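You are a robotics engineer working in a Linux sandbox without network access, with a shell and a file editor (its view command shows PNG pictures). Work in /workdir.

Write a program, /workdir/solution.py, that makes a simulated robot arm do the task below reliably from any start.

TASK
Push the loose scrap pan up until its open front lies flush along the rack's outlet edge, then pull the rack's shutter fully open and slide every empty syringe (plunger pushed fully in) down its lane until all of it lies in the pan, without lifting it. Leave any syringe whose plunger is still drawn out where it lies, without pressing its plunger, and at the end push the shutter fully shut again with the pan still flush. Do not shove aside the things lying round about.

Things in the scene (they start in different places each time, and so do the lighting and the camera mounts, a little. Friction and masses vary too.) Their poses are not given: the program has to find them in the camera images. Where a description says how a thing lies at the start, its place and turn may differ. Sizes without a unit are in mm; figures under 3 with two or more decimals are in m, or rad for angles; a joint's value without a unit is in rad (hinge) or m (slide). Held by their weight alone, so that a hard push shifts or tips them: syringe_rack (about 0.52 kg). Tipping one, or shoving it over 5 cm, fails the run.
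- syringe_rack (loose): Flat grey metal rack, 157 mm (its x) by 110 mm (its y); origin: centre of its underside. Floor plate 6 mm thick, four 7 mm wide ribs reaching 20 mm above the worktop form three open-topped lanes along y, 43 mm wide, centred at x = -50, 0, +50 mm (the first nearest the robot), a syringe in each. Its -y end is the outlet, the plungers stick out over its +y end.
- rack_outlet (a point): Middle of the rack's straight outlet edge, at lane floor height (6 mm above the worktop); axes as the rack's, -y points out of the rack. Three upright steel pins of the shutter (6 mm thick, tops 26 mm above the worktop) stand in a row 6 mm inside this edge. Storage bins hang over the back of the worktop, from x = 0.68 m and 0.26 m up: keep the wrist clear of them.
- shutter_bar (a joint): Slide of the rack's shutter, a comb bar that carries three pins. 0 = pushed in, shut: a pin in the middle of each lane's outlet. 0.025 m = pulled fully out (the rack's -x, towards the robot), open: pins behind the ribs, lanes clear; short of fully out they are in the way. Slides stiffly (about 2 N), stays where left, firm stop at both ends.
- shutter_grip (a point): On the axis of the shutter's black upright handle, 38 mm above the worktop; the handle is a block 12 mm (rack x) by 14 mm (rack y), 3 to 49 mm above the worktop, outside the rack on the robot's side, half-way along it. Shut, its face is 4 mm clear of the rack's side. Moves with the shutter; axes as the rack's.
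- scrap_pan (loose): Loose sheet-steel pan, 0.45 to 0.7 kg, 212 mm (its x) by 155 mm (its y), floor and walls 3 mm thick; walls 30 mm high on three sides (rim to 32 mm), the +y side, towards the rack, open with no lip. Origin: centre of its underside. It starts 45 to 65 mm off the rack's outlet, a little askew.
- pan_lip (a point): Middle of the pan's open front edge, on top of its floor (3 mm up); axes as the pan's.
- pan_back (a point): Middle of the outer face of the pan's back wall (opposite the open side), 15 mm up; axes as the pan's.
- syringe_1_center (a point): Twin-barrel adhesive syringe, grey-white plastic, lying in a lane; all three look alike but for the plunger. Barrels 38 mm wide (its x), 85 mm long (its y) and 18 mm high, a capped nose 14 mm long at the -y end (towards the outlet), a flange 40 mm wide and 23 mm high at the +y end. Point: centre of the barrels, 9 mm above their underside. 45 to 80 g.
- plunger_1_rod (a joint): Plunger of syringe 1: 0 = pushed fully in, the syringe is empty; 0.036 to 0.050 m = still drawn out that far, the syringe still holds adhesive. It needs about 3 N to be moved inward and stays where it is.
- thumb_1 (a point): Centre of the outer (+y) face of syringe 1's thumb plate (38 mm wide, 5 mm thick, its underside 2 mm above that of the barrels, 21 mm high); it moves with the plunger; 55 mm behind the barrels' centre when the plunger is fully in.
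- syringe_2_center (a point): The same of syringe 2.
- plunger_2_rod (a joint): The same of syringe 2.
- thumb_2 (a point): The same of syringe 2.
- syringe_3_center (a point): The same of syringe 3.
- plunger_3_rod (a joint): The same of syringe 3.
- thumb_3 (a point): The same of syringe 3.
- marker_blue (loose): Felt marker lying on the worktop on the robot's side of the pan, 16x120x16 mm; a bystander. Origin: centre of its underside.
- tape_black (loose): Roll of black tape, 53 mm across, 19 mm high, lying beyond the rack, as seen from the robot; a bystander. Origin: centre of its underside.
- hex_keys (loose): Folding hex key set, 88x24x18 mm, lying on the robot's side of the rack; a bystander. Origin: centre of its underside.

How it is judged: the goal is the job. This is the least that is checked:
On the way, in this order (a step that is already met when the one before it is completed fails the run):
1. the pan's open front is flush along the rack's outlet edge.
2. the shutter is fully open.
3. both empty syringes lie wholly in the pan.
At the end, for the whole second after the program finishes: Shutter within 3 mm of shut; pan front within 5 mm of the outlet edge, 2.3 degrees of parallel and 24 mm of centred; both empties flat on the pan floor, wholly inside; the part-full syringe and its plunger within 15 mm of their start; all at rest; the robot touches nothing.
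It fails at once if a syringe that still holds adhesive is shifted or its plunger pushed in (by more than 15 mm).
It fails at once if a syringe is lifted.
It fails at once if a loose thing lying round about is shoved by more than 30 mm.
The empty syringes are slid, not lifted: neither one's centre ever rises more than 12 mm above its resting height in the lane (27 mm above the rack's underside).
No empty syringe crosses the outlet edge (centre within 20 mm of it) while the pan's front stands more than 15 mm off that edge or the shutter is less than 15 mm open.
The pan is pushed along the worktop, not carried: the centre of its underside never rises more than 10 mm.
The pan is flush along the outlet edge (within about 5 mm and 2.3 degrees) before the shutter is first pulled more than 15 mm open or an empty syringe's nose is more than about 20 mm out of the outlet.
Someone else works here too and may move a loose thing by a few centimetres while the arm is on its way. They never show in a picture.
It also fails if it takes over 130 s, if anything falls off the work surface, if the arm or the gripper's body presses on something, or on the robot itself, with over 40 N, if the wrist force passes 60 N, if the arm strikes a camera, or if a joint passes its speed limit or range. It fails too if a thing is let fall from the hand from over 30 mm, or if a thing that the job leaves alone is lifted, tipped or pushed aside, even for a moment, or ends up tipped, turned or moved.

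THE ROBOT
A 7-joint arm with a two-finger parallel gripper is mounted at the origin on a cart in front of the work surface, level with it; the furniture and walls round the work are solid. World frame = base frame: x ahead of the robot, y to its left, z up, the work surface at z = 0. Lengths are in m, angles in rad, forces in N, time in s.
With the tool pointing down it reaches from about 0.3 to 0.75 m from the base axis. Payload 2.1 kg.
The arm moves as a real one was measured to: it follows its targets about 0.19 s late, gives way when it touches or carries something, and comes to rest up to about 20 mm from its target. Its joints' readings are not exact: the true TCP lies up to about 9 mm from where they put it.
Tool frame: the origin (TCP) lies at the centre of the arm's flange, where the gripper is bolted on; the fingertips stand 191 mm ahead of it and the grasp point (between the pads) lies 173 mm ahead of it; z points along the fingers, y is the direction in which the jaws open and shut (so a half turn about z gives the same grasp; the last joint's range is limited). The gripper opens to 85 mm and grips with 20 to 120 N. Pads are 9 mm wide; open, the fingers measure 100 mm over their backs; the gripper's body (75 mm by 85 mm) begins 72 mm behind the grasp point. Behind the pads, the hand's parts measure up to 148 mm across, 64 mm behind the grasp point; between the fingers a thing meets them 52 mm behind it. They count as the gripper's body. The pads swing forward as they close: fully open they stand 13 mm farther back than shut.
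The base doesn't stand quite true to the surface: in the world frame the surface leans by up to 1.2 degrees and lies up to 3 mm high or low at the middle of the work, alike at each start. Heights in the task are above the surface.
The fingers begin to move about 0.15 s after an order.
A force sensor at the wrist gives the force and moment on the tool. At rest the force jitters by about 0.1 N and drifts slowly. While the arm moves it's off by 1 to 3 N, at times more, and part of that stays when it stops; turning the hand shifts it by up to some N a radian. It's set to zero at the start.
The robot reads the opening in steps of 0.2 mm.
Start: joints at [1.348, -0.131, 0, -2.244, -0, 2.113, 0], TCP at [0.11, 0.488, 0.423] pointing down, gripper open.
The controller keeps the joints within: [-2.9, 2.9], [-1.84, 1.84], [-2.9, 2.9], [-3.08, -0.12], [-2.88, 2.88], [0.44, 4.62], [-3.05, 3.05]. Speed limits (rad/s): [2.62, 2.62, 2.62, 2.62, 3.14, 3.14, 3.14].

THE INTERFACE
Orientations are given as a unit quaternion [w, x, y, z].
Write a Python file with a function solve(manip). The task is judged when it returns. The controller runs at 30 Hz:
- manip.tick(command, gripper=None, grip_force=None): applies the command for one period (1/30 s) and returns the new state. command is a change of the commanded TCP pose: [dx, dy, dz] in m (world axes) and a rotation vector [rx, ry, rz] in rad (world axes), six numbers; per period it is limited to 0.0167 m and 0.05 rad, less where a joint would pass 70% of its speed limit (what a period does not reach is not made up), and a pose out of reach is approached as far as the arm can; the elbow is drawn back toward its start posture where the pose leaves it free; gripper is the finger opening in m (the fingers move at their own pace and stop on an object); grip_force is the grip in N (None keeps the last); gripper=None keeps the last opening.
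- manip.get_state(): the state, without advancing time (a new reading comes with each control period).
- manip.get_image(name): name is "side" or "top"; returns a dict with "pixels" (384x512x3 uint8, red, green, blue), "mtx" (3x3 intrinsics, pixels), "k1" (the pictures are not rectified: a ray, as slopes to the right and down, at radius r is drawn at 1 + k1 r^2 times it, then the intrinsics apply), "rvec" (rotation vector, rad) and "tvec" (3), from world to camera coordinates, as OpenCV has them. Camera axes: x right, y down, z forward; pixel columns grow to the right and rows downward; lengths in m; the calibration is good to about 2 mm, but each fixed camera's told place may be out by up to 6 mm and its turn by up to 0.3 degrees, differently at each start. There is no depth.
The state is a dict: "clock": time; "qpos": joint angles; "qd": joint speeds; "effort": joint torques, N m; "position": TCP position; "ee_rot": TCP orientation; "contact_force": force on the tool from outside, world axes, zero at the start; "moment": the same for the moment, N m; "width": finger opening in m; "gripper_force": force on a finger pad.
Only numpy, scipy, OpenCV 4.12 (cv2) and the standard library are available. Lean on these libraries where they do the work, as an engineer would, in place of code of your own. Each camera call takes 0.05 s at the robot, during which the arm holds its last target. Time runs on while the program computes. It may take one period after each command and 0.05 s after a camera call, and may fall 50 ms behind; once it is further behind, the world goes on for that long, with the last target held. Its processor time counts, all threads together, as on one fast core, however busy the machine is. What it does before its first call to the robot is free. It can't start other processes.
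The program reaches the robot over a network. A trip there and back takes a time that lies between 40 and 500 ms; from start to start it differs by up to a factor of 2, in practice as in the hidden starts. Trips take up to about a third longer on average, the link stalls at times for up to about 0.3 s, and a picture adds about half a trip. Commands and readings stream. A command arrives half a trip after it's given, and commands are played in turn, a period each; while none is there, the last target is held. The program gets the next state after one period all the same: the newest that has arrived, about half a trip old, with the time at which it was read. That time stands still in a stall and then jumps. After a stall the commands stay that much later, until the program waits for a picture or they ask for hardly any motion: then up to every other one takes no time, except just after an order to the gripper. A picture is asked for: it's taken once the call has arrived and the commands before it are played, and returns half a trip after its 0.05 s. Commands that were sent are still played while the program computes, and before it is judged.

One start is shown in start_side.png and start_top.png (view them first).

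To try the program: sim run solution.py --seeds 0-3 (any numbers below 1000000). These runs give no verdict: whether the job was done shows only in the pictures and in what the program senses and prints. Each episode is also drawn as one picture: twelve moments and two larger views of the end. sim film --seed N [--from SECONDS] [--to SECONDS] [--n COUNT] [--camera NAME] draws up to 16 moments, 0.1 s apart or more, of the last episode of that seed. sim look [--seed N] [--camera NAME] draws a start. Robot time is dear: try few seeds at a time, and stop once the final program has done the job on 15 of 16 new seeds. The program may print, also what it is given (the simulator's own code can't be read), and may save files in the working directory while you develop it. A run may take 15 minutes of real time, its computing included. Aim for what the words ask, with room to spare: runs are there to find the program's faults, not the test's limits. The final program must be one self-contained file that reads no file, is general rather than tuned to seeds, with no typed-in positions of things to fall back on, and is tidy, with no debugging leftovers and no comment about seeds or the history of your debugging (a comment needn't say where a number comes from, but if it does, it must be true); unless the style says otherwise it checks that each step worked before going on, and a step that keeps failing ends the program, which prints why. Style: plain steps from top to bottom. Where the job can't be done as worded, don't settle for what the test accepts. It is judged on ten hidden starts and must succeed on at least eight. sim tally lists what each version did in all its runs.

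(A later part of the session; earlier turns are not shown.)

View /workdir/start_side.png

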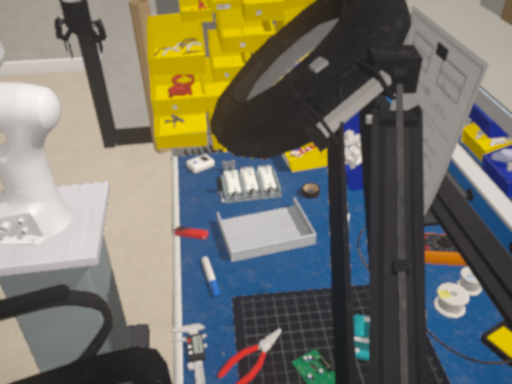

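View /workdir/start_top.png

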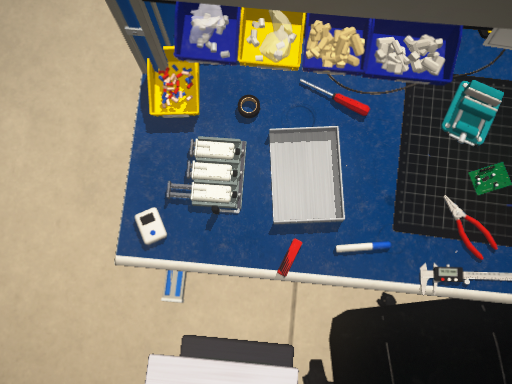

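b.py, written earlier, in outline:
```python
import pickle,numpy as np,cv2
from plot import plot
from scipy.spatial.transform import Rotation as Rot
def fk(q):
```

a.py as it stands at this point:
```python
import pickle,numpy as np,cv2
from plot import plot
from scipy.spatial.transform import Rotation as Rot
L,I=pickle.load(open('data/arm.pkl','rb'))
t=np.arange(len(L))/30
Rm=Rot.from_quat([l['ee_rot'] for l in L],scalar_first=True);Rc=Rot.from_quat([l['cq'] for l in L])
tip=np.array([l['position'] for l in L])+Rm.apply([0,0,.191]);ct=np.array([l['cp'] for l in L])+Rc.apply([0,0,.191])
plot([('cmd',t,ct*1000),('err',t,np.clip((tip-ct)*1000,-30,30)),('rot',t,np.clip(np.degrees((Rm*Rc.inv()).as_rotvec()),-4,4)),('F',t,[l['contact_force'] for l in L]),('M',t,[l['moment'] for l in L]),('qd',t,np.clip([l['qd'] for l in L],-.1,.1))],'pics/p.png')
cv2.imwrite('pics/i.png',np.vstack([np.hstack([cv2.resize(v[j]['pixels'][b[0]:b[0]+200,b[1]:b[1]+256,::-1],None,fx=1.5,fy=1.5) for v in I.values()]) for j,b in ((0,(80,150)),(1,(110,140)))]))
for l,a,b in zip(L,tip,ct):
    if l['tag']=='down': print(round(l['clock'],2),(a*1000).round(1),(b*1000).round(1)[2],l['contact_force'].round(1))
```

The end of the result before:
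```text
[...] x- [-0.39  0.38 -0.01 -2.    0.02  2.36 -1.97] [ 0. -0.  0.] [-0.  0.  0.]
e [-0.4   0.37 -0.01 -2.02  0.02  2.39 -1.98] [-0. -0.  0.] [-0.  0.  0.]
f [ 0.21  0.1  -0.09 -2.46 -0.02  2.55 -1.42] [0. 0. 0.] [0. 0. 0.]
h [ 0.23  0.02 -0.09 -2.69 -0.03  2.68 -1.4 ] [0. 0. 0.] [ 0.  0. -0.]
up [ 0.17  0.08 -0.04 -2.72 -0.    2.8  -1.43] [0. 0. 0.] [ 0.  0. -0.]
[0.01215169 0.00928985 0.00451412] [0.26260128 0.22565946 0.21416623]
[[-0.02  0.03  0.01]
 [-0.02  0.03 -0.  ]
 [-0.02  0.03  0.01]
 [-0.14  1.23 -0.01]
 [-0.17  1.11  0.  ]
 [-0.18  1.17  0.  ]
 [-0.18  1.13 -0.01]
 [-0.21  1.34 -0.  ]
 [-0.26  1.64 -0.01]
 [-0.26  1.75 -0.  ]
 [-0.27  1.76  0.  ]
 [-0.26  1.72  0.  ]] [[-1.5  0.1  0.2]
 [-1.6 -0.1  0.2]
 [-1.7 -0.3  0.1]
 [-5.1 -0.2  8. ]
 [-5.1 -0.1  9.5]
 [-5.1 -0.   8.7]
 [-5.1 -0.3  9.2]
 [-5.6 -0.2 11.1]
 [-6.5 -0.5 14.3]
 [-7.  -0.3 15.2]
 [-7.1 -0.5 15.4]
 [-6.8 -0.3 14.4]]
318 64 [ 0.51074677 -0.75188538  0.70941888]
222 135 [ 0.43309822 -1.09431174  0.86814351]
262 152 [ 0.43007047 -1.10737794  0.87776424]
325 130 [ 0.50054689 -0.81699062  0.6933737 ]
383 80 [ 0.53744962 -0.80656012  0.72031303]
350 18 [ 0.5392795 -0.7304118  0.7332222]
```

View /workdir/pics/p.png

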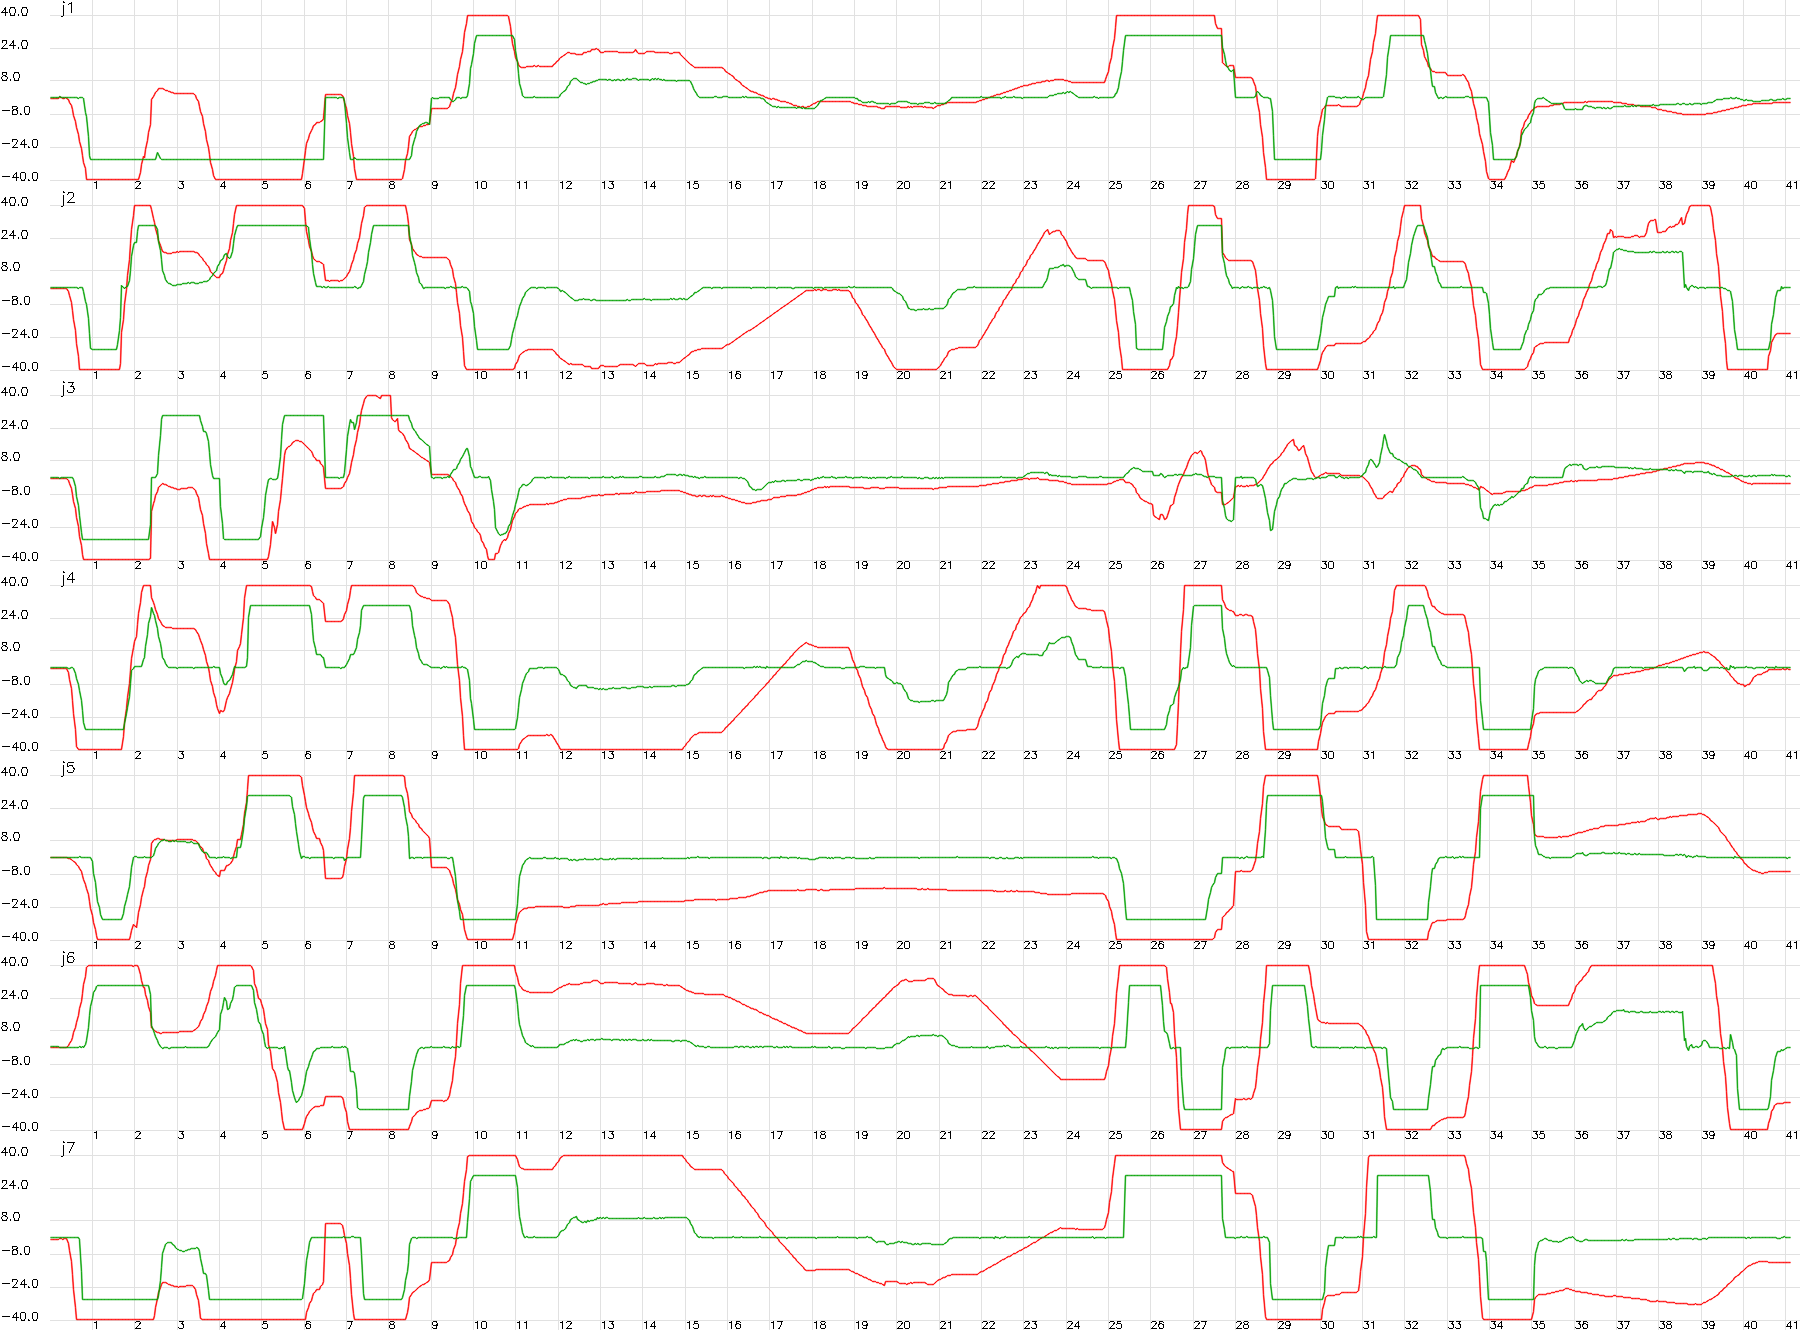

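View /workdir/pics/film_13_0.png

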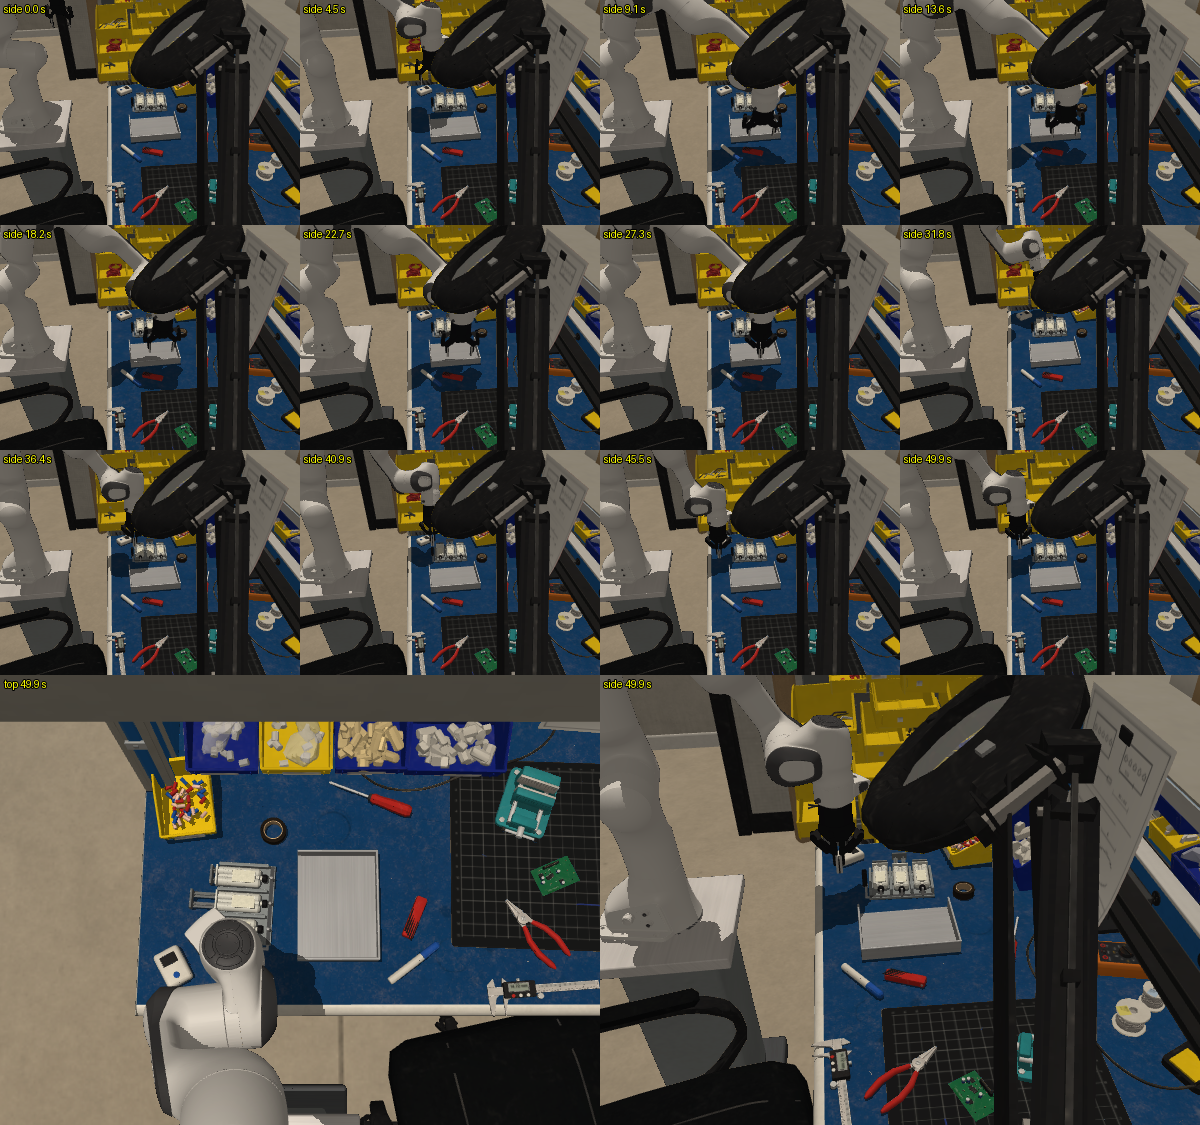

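```bash
cd /workdir; cat > c.py <<'E'
from b import *
from scipy.optimize import least_squares
Kq=np.array([40,30,50,25,35,25,10.]);Kx=np.array([750,750,750,15,15,15.]);Dq=np.array([4,6,5,5,3,2,1.]);Dx=np.array([37,37,37,2,2,2.])
qd=np.array([l['qd'] for l in L]);t=np.arange(len(L))/30
for lag in (12,15):
  TAU=[]
  for i,l in enumerate(L):
    c=L[max(i-lag,0)];T,J=fk(l['qpos'])
    e=np.r_[c['cp']-l['position'],(Rot.from_quat(c['cq'])*Rot.from_quat(l['ee_rot'],scalar_first=True).inv()).as_rotvec()]
    dq=np.linalg.pinv(J)@e
    TAU.append(Kq*dq+J.T@(Kx*e)-Dq*qd[i]-J.T@(Dx*(J@qd[i])))
  TAU=np.array(TAU)
  for j in range(7):
    slow=(np.abs(qd).max(1)<.12)&(t<38.3)
    print(lag,j+1,[(np.round(np.percentile(TAU[m,j],[20,50,80]),2) if m.sum()>3 else None) for m in (slow&(qd[:,j]>.006),slow&(qd[:,j]<-.006))])
plot([(f'j{j+1}',t,np.c_[np.clip(TAU[:,j],-4,4),np.clip(qd[:,j]*30,-3,3)]) for j in range(7)],'pics/p.png',H=190)
E
python3 c.py
```

View /workdir/pics/p.png

```text
12 1 [array([1.73, 3.93, 4.32]), array([-2.58, -1.32, -0.4 ])]
12 2 [array([-0.77,  0.05,  2.01]), array([-4.47, -4.38, -4.22])]
12 3 [array([-0.57, -0.41,  0.54]), array([-3.34, -3.02, -0.98])]
12 4 [array([2.95, 3.49, 4.24]), array([-0.95, -0.24,  0.04])]
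12 5 [array([0.08, 0.39, 0.44]), array([-1.57, -0.95, -0.57])]
12 6 [array([0.82, 0.9 , 0.92]), array([-0.61, -0.52, -0.25])]
12 7 [array([0.56, 0.57, 0.59]), array([-0.56, -0.55, -0.43])]
15 1 [array([1.73, 3.05, 3.38]), array([-2.12, -0.9 , -0.4 ])]
15 2 [array([-0.77,  0.03,  1.29]), array([-4.45, -4.36, -4.2 ])]
15 3 [array([-0.58, -0.45,  0.  ]), array([-2.48, -1.77, -0.72])]
15 4 [array([2.95, 3.33, 3.76]), array([-0.52,  0.03,  0.19])]
15 5 [array([0.08, 0.36, 0.42]), array([-1.29, -0.95, -0.19])]
15 6 [array([0.81, 0.92, 0.96]), array([-0.55, -0.31, -0.19])]
15 7 [array([0.53, 0.54, 0.56]), array([-0.55, -0.54, -0.42])]
```

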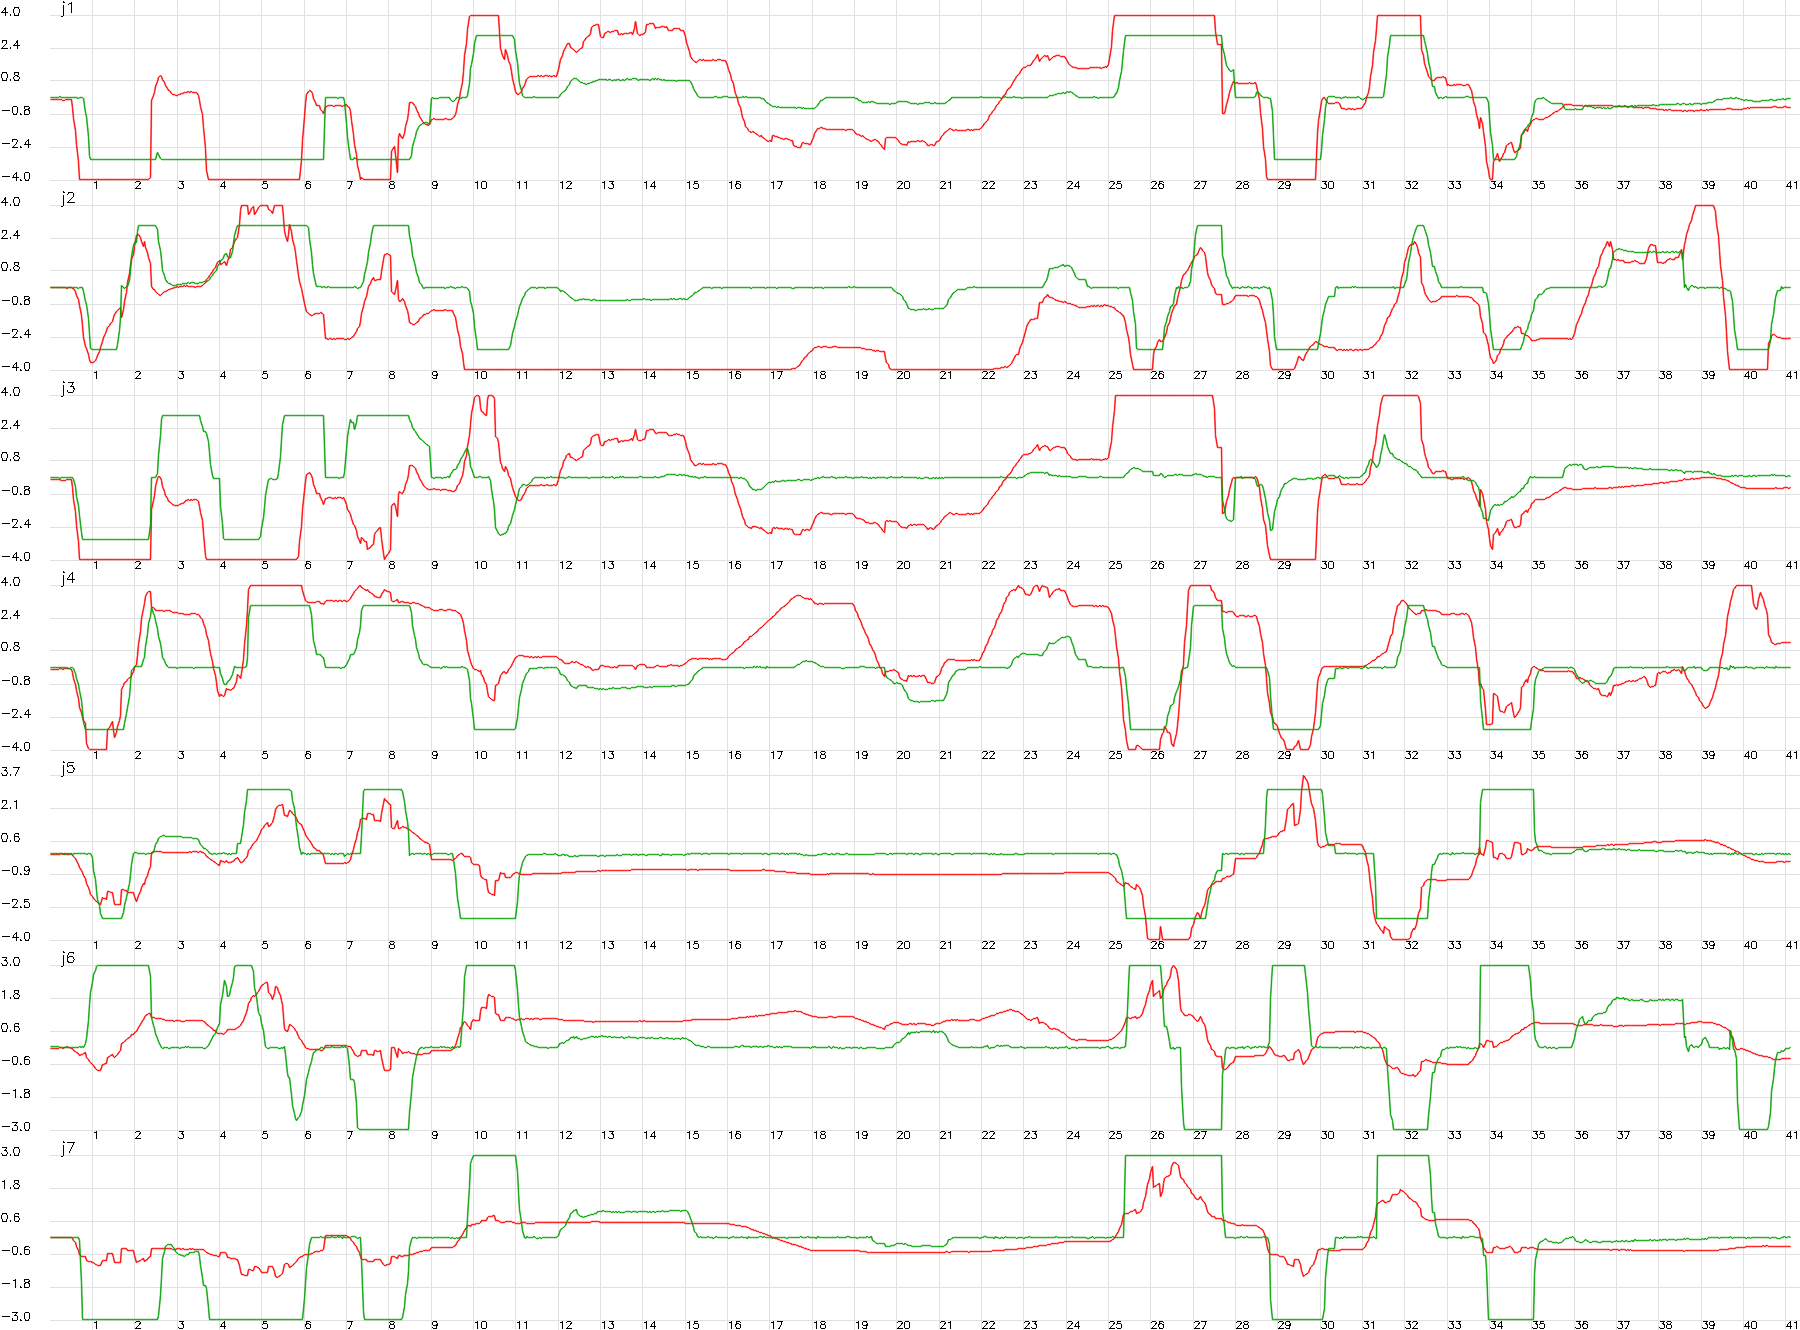

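```bash
cd /workdir; cat > part_head.py <<'E'
"""Dock the scrap pan at the syringe rack, slide the empty syringes into it, shut the rack again.

The top camera gives the places of things relative to each other. The offset between the
camera's frame and the arm's readings is found by touch, as the job goes along.
"""
from collections import deque
from dataclasses import dataclass

import cv2
import numpy as np
from scipy.optimize import least_squares
from scipy.spatial.transform import Rotation

MM = 0.001

# Sizes of the things, each in its own frame.
RACK_HALF_X, RACK_HALF_Y = 78.5 * MM, 55 * MM
RACK_FLOOR, RIB_TOP = 6 * MM, 20 * MM
LANES = (-50 * MM, 0.0, 50 * MM)
HANDLE_X, HANDLE_HALF_X = -88.5 * MM, 6 * MM
SHUTTER_TRAVEL = 25 * MM
PAN_HALF_X, PAN_HALF_Y = 106 * MM, 77.5 * MM
PAN_SHEET, PAN_RIM = 3 * MM, 32 * MM
THUMB_Z = (8 * MM, 29 * MM)
CAP_TO_THUMB = 106 * MM  # middle of the nose cap to the thumb plate's face, plunger in


class StepFailed(Exception):
    """A step did not work and the program has to end."""


E
cat > part_vision.py <<'E'
# ---------------------------------------------------------------- seeing

@dataclass
class Pose:
    """Place and turn of a thing on the worktop."""
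    x: float
    y: float
    yaw: float

    @property
    def axes(self):
        """The thing's x, y and z axes, as rows."""
        c, s = np.cos(self.yaw), np.sin(self.yaw)
        return np.array([[c, s, 0], [-s, c, 0], [0, 0, 1]])

    def world(self, x, y, z=0.0):
        return np.stack(np.broadcast_arrays(x, y, z), -1) @ self.axes + [self.x, self.y, 0]

    def local(self, point):
        return (point - [self.x, self.y, 0]) @ self.axes.T


class Picture:
    """One picture from the top camera, read at points given in the world."""

    def __init__(self, image):
        self.image = image
        self.eye = -cv2.Rodrigues(image["rvec"])[0].T @ image["tvec"]
        pixels = image["pixels"].astype(np.float32)
        red, blue = pixels[..., 0], pixels[..., 2]
        self.brightness = pixels.mean(axis=2)
        mat_ratio = np.median((red / (blue + 1))[blue > 1.6 * red + 20])
        # Negative on the blue mat, lit or shaded; positive on grey, white and black things.
        self.solid = red - np.float32((1 + mat_ratio) / 2) * blue

    def read(self, layer, points):
        """Values of a layer at a two-dimensional array of world points."""
        image = self.image
        seen = points @ cv2.Rodrigues(image["rvec"])[0].T + image["tvec"]
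        slope = seen[..., :2] / seen[..., 2:]
        slope *= 1 + image["k1"] * (slope ** 2).sum(axis=-1, keepdims=True)
        pixel = slope @ image["mtx"][:2, :2].T + image["mtx"][:2, 2]
        return cv2.remap(layer, pixel.astype(np.float32), None, cv2.INTER_LINEAR)


def edge(start, end, normal, heights):
    """Points along an upright face: rows of x, y, outward normal (2), bottom and top height."""
    count = max(3, int(np.linalg.norm(np.subtract(end, start)) / (2.5 * MM)))
    return np.hstack([np.linspace(start, end, count), np.tile([*normal, *heights], (count, 1))])


def edge_offsets(picture, pose, edges, reach):
    """How far outside each edge point the mat begins; NaN where none does within reach."""
    points = pose.world(edges[:, 0], edges[:, 1])
    normals = edges[:, 2:4] @ pose.axes[:2]
    faces_away = ((points - picture.eye) * normals).sum(axis=1) > 0
    points[:, 2] = np.where(faces_away, edges[:, 5], edges[:, 4])
    step = 0.5 * MM
    along = np.arange(-reach, reach + 3 * MM, step)
    profile = picture.read(picture.solid, points[:, None] + along[:, None] * normals[:, None])
    inner, outer, beyond = profile[:, :-6], profile[:, 1:-5], profile[:, 6:]
    begins = (inner > 0) & (outer <= 0) & (beyond < 0)
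    crossings = along[:-6] + step * inner / np.where(begins, inner - outer, 1)
    crossings[~begins] = np.inf
    nearest = crossings[np.arange(len(edges)), np.abs(crossings).argmin(axis=1)]
    return np.where(np.isfinite(nearest), nearest, np.nan)


def fit_outline(picture, pose, edges):
    """Lay an outline on the picture. Returns the pose and which of its points agree."""
    for reach in (9 * MM, 5 * MM, 3 * MM):
        offsets = edge_offsets(picture, pose, edges, reach)
        seen = np.isfinite(offsets)
        if seen.sum() < 10:
            break
        x, y, nx, ny = edges[seen, :4].T
        slopes = np.column_stack([nx, ny, x * ny - y * nx])
        shift = least_squares(lambda move: (slopes @ move - offsets[seen]) / MM, np.zeros(3),
                              jac=lambda _: slopes / MM, loss="cauchy", f_scale=reach / MM / 4).x
        pose = Pose(*pose.world(*shift[:2])[:2], pose.yaw + shift[2])
    return pose, np.abs(edge_offsets(picture, pose, edges, 3 * MM)) < 2 * MM


def search(picture, layer, template, centre, reach, yaws):
    """Pose near a centre at which template(x, y) correlates best with a layer."""
    cell, half = 3 * MM, 42
    cells = half + int(reach / cell)
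    grid = np.arange(-cells, cells + 1) * cell
    x, y = np.meshgrid(grid, grid, indexing="ij")
    inner = slice(cells - half, cells + half + 1)
    weights = template(x[inner, inner], y[inner, inner]).astype(np.float32)
    matches = []
    for yaw in yaws:
        frame = Pose(*centre, yaw)
        view = picture.read(layer, frame.world(x, y, 12 * MM))
        _, score, _, (j, i) = cv2.minMaxLoc(cv2.matchTemplate(view, weights, cv2.TM_CCORR))
        found = frame.world(grid[i + half], grid[j + half])
        matches.append((score, Pose(*found[:2], yaw)))
    return max(matches, key=lambda match: match[0])[1]


def block(x, y, half_x, half_y):
    return ((np.abs(x) <= half_x) & (np.abs(y) <= half_y)).astype(float)


def plate_template(half_x, half_y):
    """A solid rectangle with a band of mat round it."""
    def template(x, y):
        inside = block(x, y, half_x, half_y)
        band = block(x, y, half_x + 15 * MM, half_y + 15 * MM) - inside
        return inside - 2 * band
    return template


def pan_outline():
    x, y, wall = PAN_HALF_X, PAN_HALF_Y, (0, PAN_RIM)
    return np.vstack([edge((-x + 6 * MM, y), (x - 6 * MM, y), (0, 1), (0, PAN_SHEET)),
                      edge((-x + 8 * MM, -y), (x - 8 * MM, -y), (0, -1), wall),
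                      edge((x, -y + 8 * MM), (x, y - 8 * MM), (1, 0), wall),
                      edge((-x, -y + 8 * MM), (-x, y - 8 * MM), (-1, 0), wall)])


def rack_outline():
    """The stretches of the rack's outline that the shutter and the syringes leave free."""
    x, y, rib = RACK_HALF_X, RACK_HALF_Y, (0, RIB_TOP)
    return np.vstack([edge((x, -38 * MM), (x, y - 4 * MM), (1, 0), rib),
                      edge((-x, 14 * MM), (-x, y - 4 * MM), (-1, 0), rib),
                      edge((-x + 5 * MM, -y), (x - 30 * MM, -y), (0, -1), (0, RACK_FLOOR))])


def thumb_edge(lane, y):
    return edge((LANES[lane] - 14 * MM, y), (LANES[lane] + 14 * MM, y), (0, 1), THUMB_Z)


def rear_edge(lane):
    return edge((LANES[lane] - 16 * MM, RACK_HALF_Y), (LANES[lane] + 16 * MM, RACK_HALF_Y),
                (0, 1), (0, RACK_FLOOR))


def locate(picture, name, edges, template, last):
    """Pose of a thing: where it was last seen if its outline still fits there, else searched."""
    def fit(start):
        pose, agree = fit_outline(picture, start, edges)
        across = edges[:, 2] != 0
        return pose, agree.sum() if min(agree[across].sum(), agree[~across].sum()) >= 14 else 0

    solid = np.sign(picture.solid)
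    if last is None:
        starts = [search(picture, solid, template, (0.53, -0.06), 0.26, np.radians(np.arange(-30, 31, 4)))]
    else:
        starts = [last, search(picture, solid, template, (last.x, last.y), 0.09,
                               last.yaw + np.radians(np.arange(-16, 17, 4)))]
    pose, support = max((fit(start) for start in starts), key=lambda result: result[1])
    if support == 0:
        raise StepFailed(f"the {name} is not to be seen")
    return pose
E
cat > tv.py <<'E'
import pickle,time,glob
exec(open('part_head.py').read()+open('part_vision.py').read())
T=[]
for f in sorted(glob.glob('data/s*.pkl')):
    p=Picture(pickle.load(open(f,'rb'))['top']);t=time.process_time()
    pan=locate(p,'pan',pan_outline(),plate_template(PAN_HALF_X,PAN_HALF_Y),None)
    rack=locate(p,'rack',rack_outline(),plate_template(RACK_HALF_X,RACK_HALF_Y+.005),None)
    t=time.process_time()-t
    def res(pose,E):
        o=edge_offsets(p,pose,E,.004);return [round(float(np.nanmean(o[(E[:,2]==a)&(E[:,3]==b)]))*1000,1) for a,b in((0,1),(0,-1),(1,0),(-1,0)) if ((E[:,2]==a)&(E[:,3]==b)).any()],round(float(np.nanstd(o))*1000,2)
    print(f,round(t,2),np.round([rack.x,rack.y,np.degrees(rack.yaw)],3),'lip',(rack.local(pan.world(0,PAN_HALF_Y))*1000+[0,55,0]).round(1)[:2],'back',round(rack.local(pan.world(0,-PAN_HALF_Y))[0]*1000),round(np.degrees(pan.yaw-rack.yaw),1),res(pan,pan_outline()),res(rack,rack_outline()))
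    X,Y=np.meshgrid(np.arange(.11,-.13,-.0005),np.arange(.14,-.07,-.0005),indexing='ij')
    T.append((p.read(p.image['pixels'][...,::-1].copy(),rack.world(X,Y,.006)),p.read(p.solid,rack.world(X,Y,.006))))
m=np.mean([t[0] for t in T],0).astype('u1');m=cv2.resize(m,None,fx=2,fy=2)
for x in range(-120,111,10): cv2.putText(m,str(x),(0,int((110-x)*4)+4),0,.35,(0,255,255));cv2.line(m,(28,int((110-x)*4)),(40,int((110-x)*4)),(0,255,255))
for y in range(-70,141,10): cv2.putText(m,str(y),(int((140-y)*4)-8,10),0,.35,(0,255,255));cv2.line(m,(int((140-y)*4),12),(int((140-y)*4),25),(0,255,255))
s=np.vstack([np.hstack([np.clip(128+T[i+j][1]*1.5,0,255).astype('u1') for j in (0,1)]) for i in (0,10)])
cv2.imwrite('pics/i.png',np.hstack([m,cv2.cvtColor(s,cv2.COLOR_GRAY2BGR)]))
E
python3 tv.py
```

View /workdir/pics/i.png

```text
data/s000.pkl 0.46 [0.545 0.038 4.994] lip [ -0.2 -56.1] back -3 -1.0 ([0.7, 0.6, 0.4, 0.4], 0.32) ([0.0, -0.1, -0.4], 0.33)
data/s001.pkl 0.43 [ 0.547  0.056 -3.612] lip [  1.5 -46.5] back 11 3.3 ([0.5, 1.3, 0.7, 0.7], 0.38) ([0.0, -0.2, -0.4], 0.32)
data/s002.pkl 0.4 [ 0.576  0.053 -2.81 ] lip [ 11.  -50.7] back -5 -5.9 ([0.5, 1.5, 0.5, 0.6], 0.59) ([-0.0, -0.1, -0.4], 0.31)
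data/s003.pkl 0.43 [ 0.544 -0.034  1.837] lip [  0.9 -58. ] back -11 -4.4 ([2.0, 0.3, 0.5, 0.5], 0.75) ([-0.0, -0.2, -0.4], 0.32)
data/s004.pkl 0.33 [ 5.640e-01  2.000e-03 -3.198e+00] lip [  9.6 -57.1] back -2 -4.3 ([0.4, 0.4, -0.2, -0.1], 0.39) ([0.0, -0.2, -1.5], 0.58)
data/s005.pkl 0.51 [ 0.558 -0.027 -1.214] lip [  3.  -57.5] back -13 -5.8 ([0.7, 0.9, -0.1, -0.0], 0.61) ([-0.0, -0.1, -1.3], 0.51)
data/s006.pkl 0.51 [ 0.566 -0.067  0.331] lip [ 11.2 -54.3] back 4 -2.7 ([2.2, 0.3, 1.3, 0.6], 0.84) ([0.0, -0.2, -0.4], 0.32)
data/s007.pkl 0.52 [ 0.567  0.048 -0.953] lip [ -9.2 -47.8] back 2 4.2 ([0.7, 0.7, 0.3, 0.5], 0.38) ([0.0, -0.3, -0.8], 0.41)
data/s008.pkl 0.5 [0.565 0.019 3.591] lip [ -3.6 -47.3] back 12 5.8 ([1.0, 0.7, 0.5, 0.4], 0.34) ([-0.0, -0.2, -0.5], 0.35)
data/s009.pkl 0.44 [0.526 0.032 3.661] lip [  9.2 -56.9] back 5 -1.6 ([0.6, 1.2, 0.5, 0.4], 0.39) ([0.0, -0.2, -0.6], 0.31)
data/s010.pkl 0.31 [ 0.55  -0.033 -2.202] lip [ -5.4 -62.3] back 8 4.9 ([0.8, 0.7, 0.0, 0.0], 0.47) ([0.0, -0.2, -0.6], 0.33)
data/s011.pkl 0.31 [ 0.544  0.029 -3.318] lip [  2.5 -46.7] back -11 -4.8 ([0.9, 0.7, 0.4, 0.4], 0.32) ([-0.0, -0.2, -0.9], 0.39)
```

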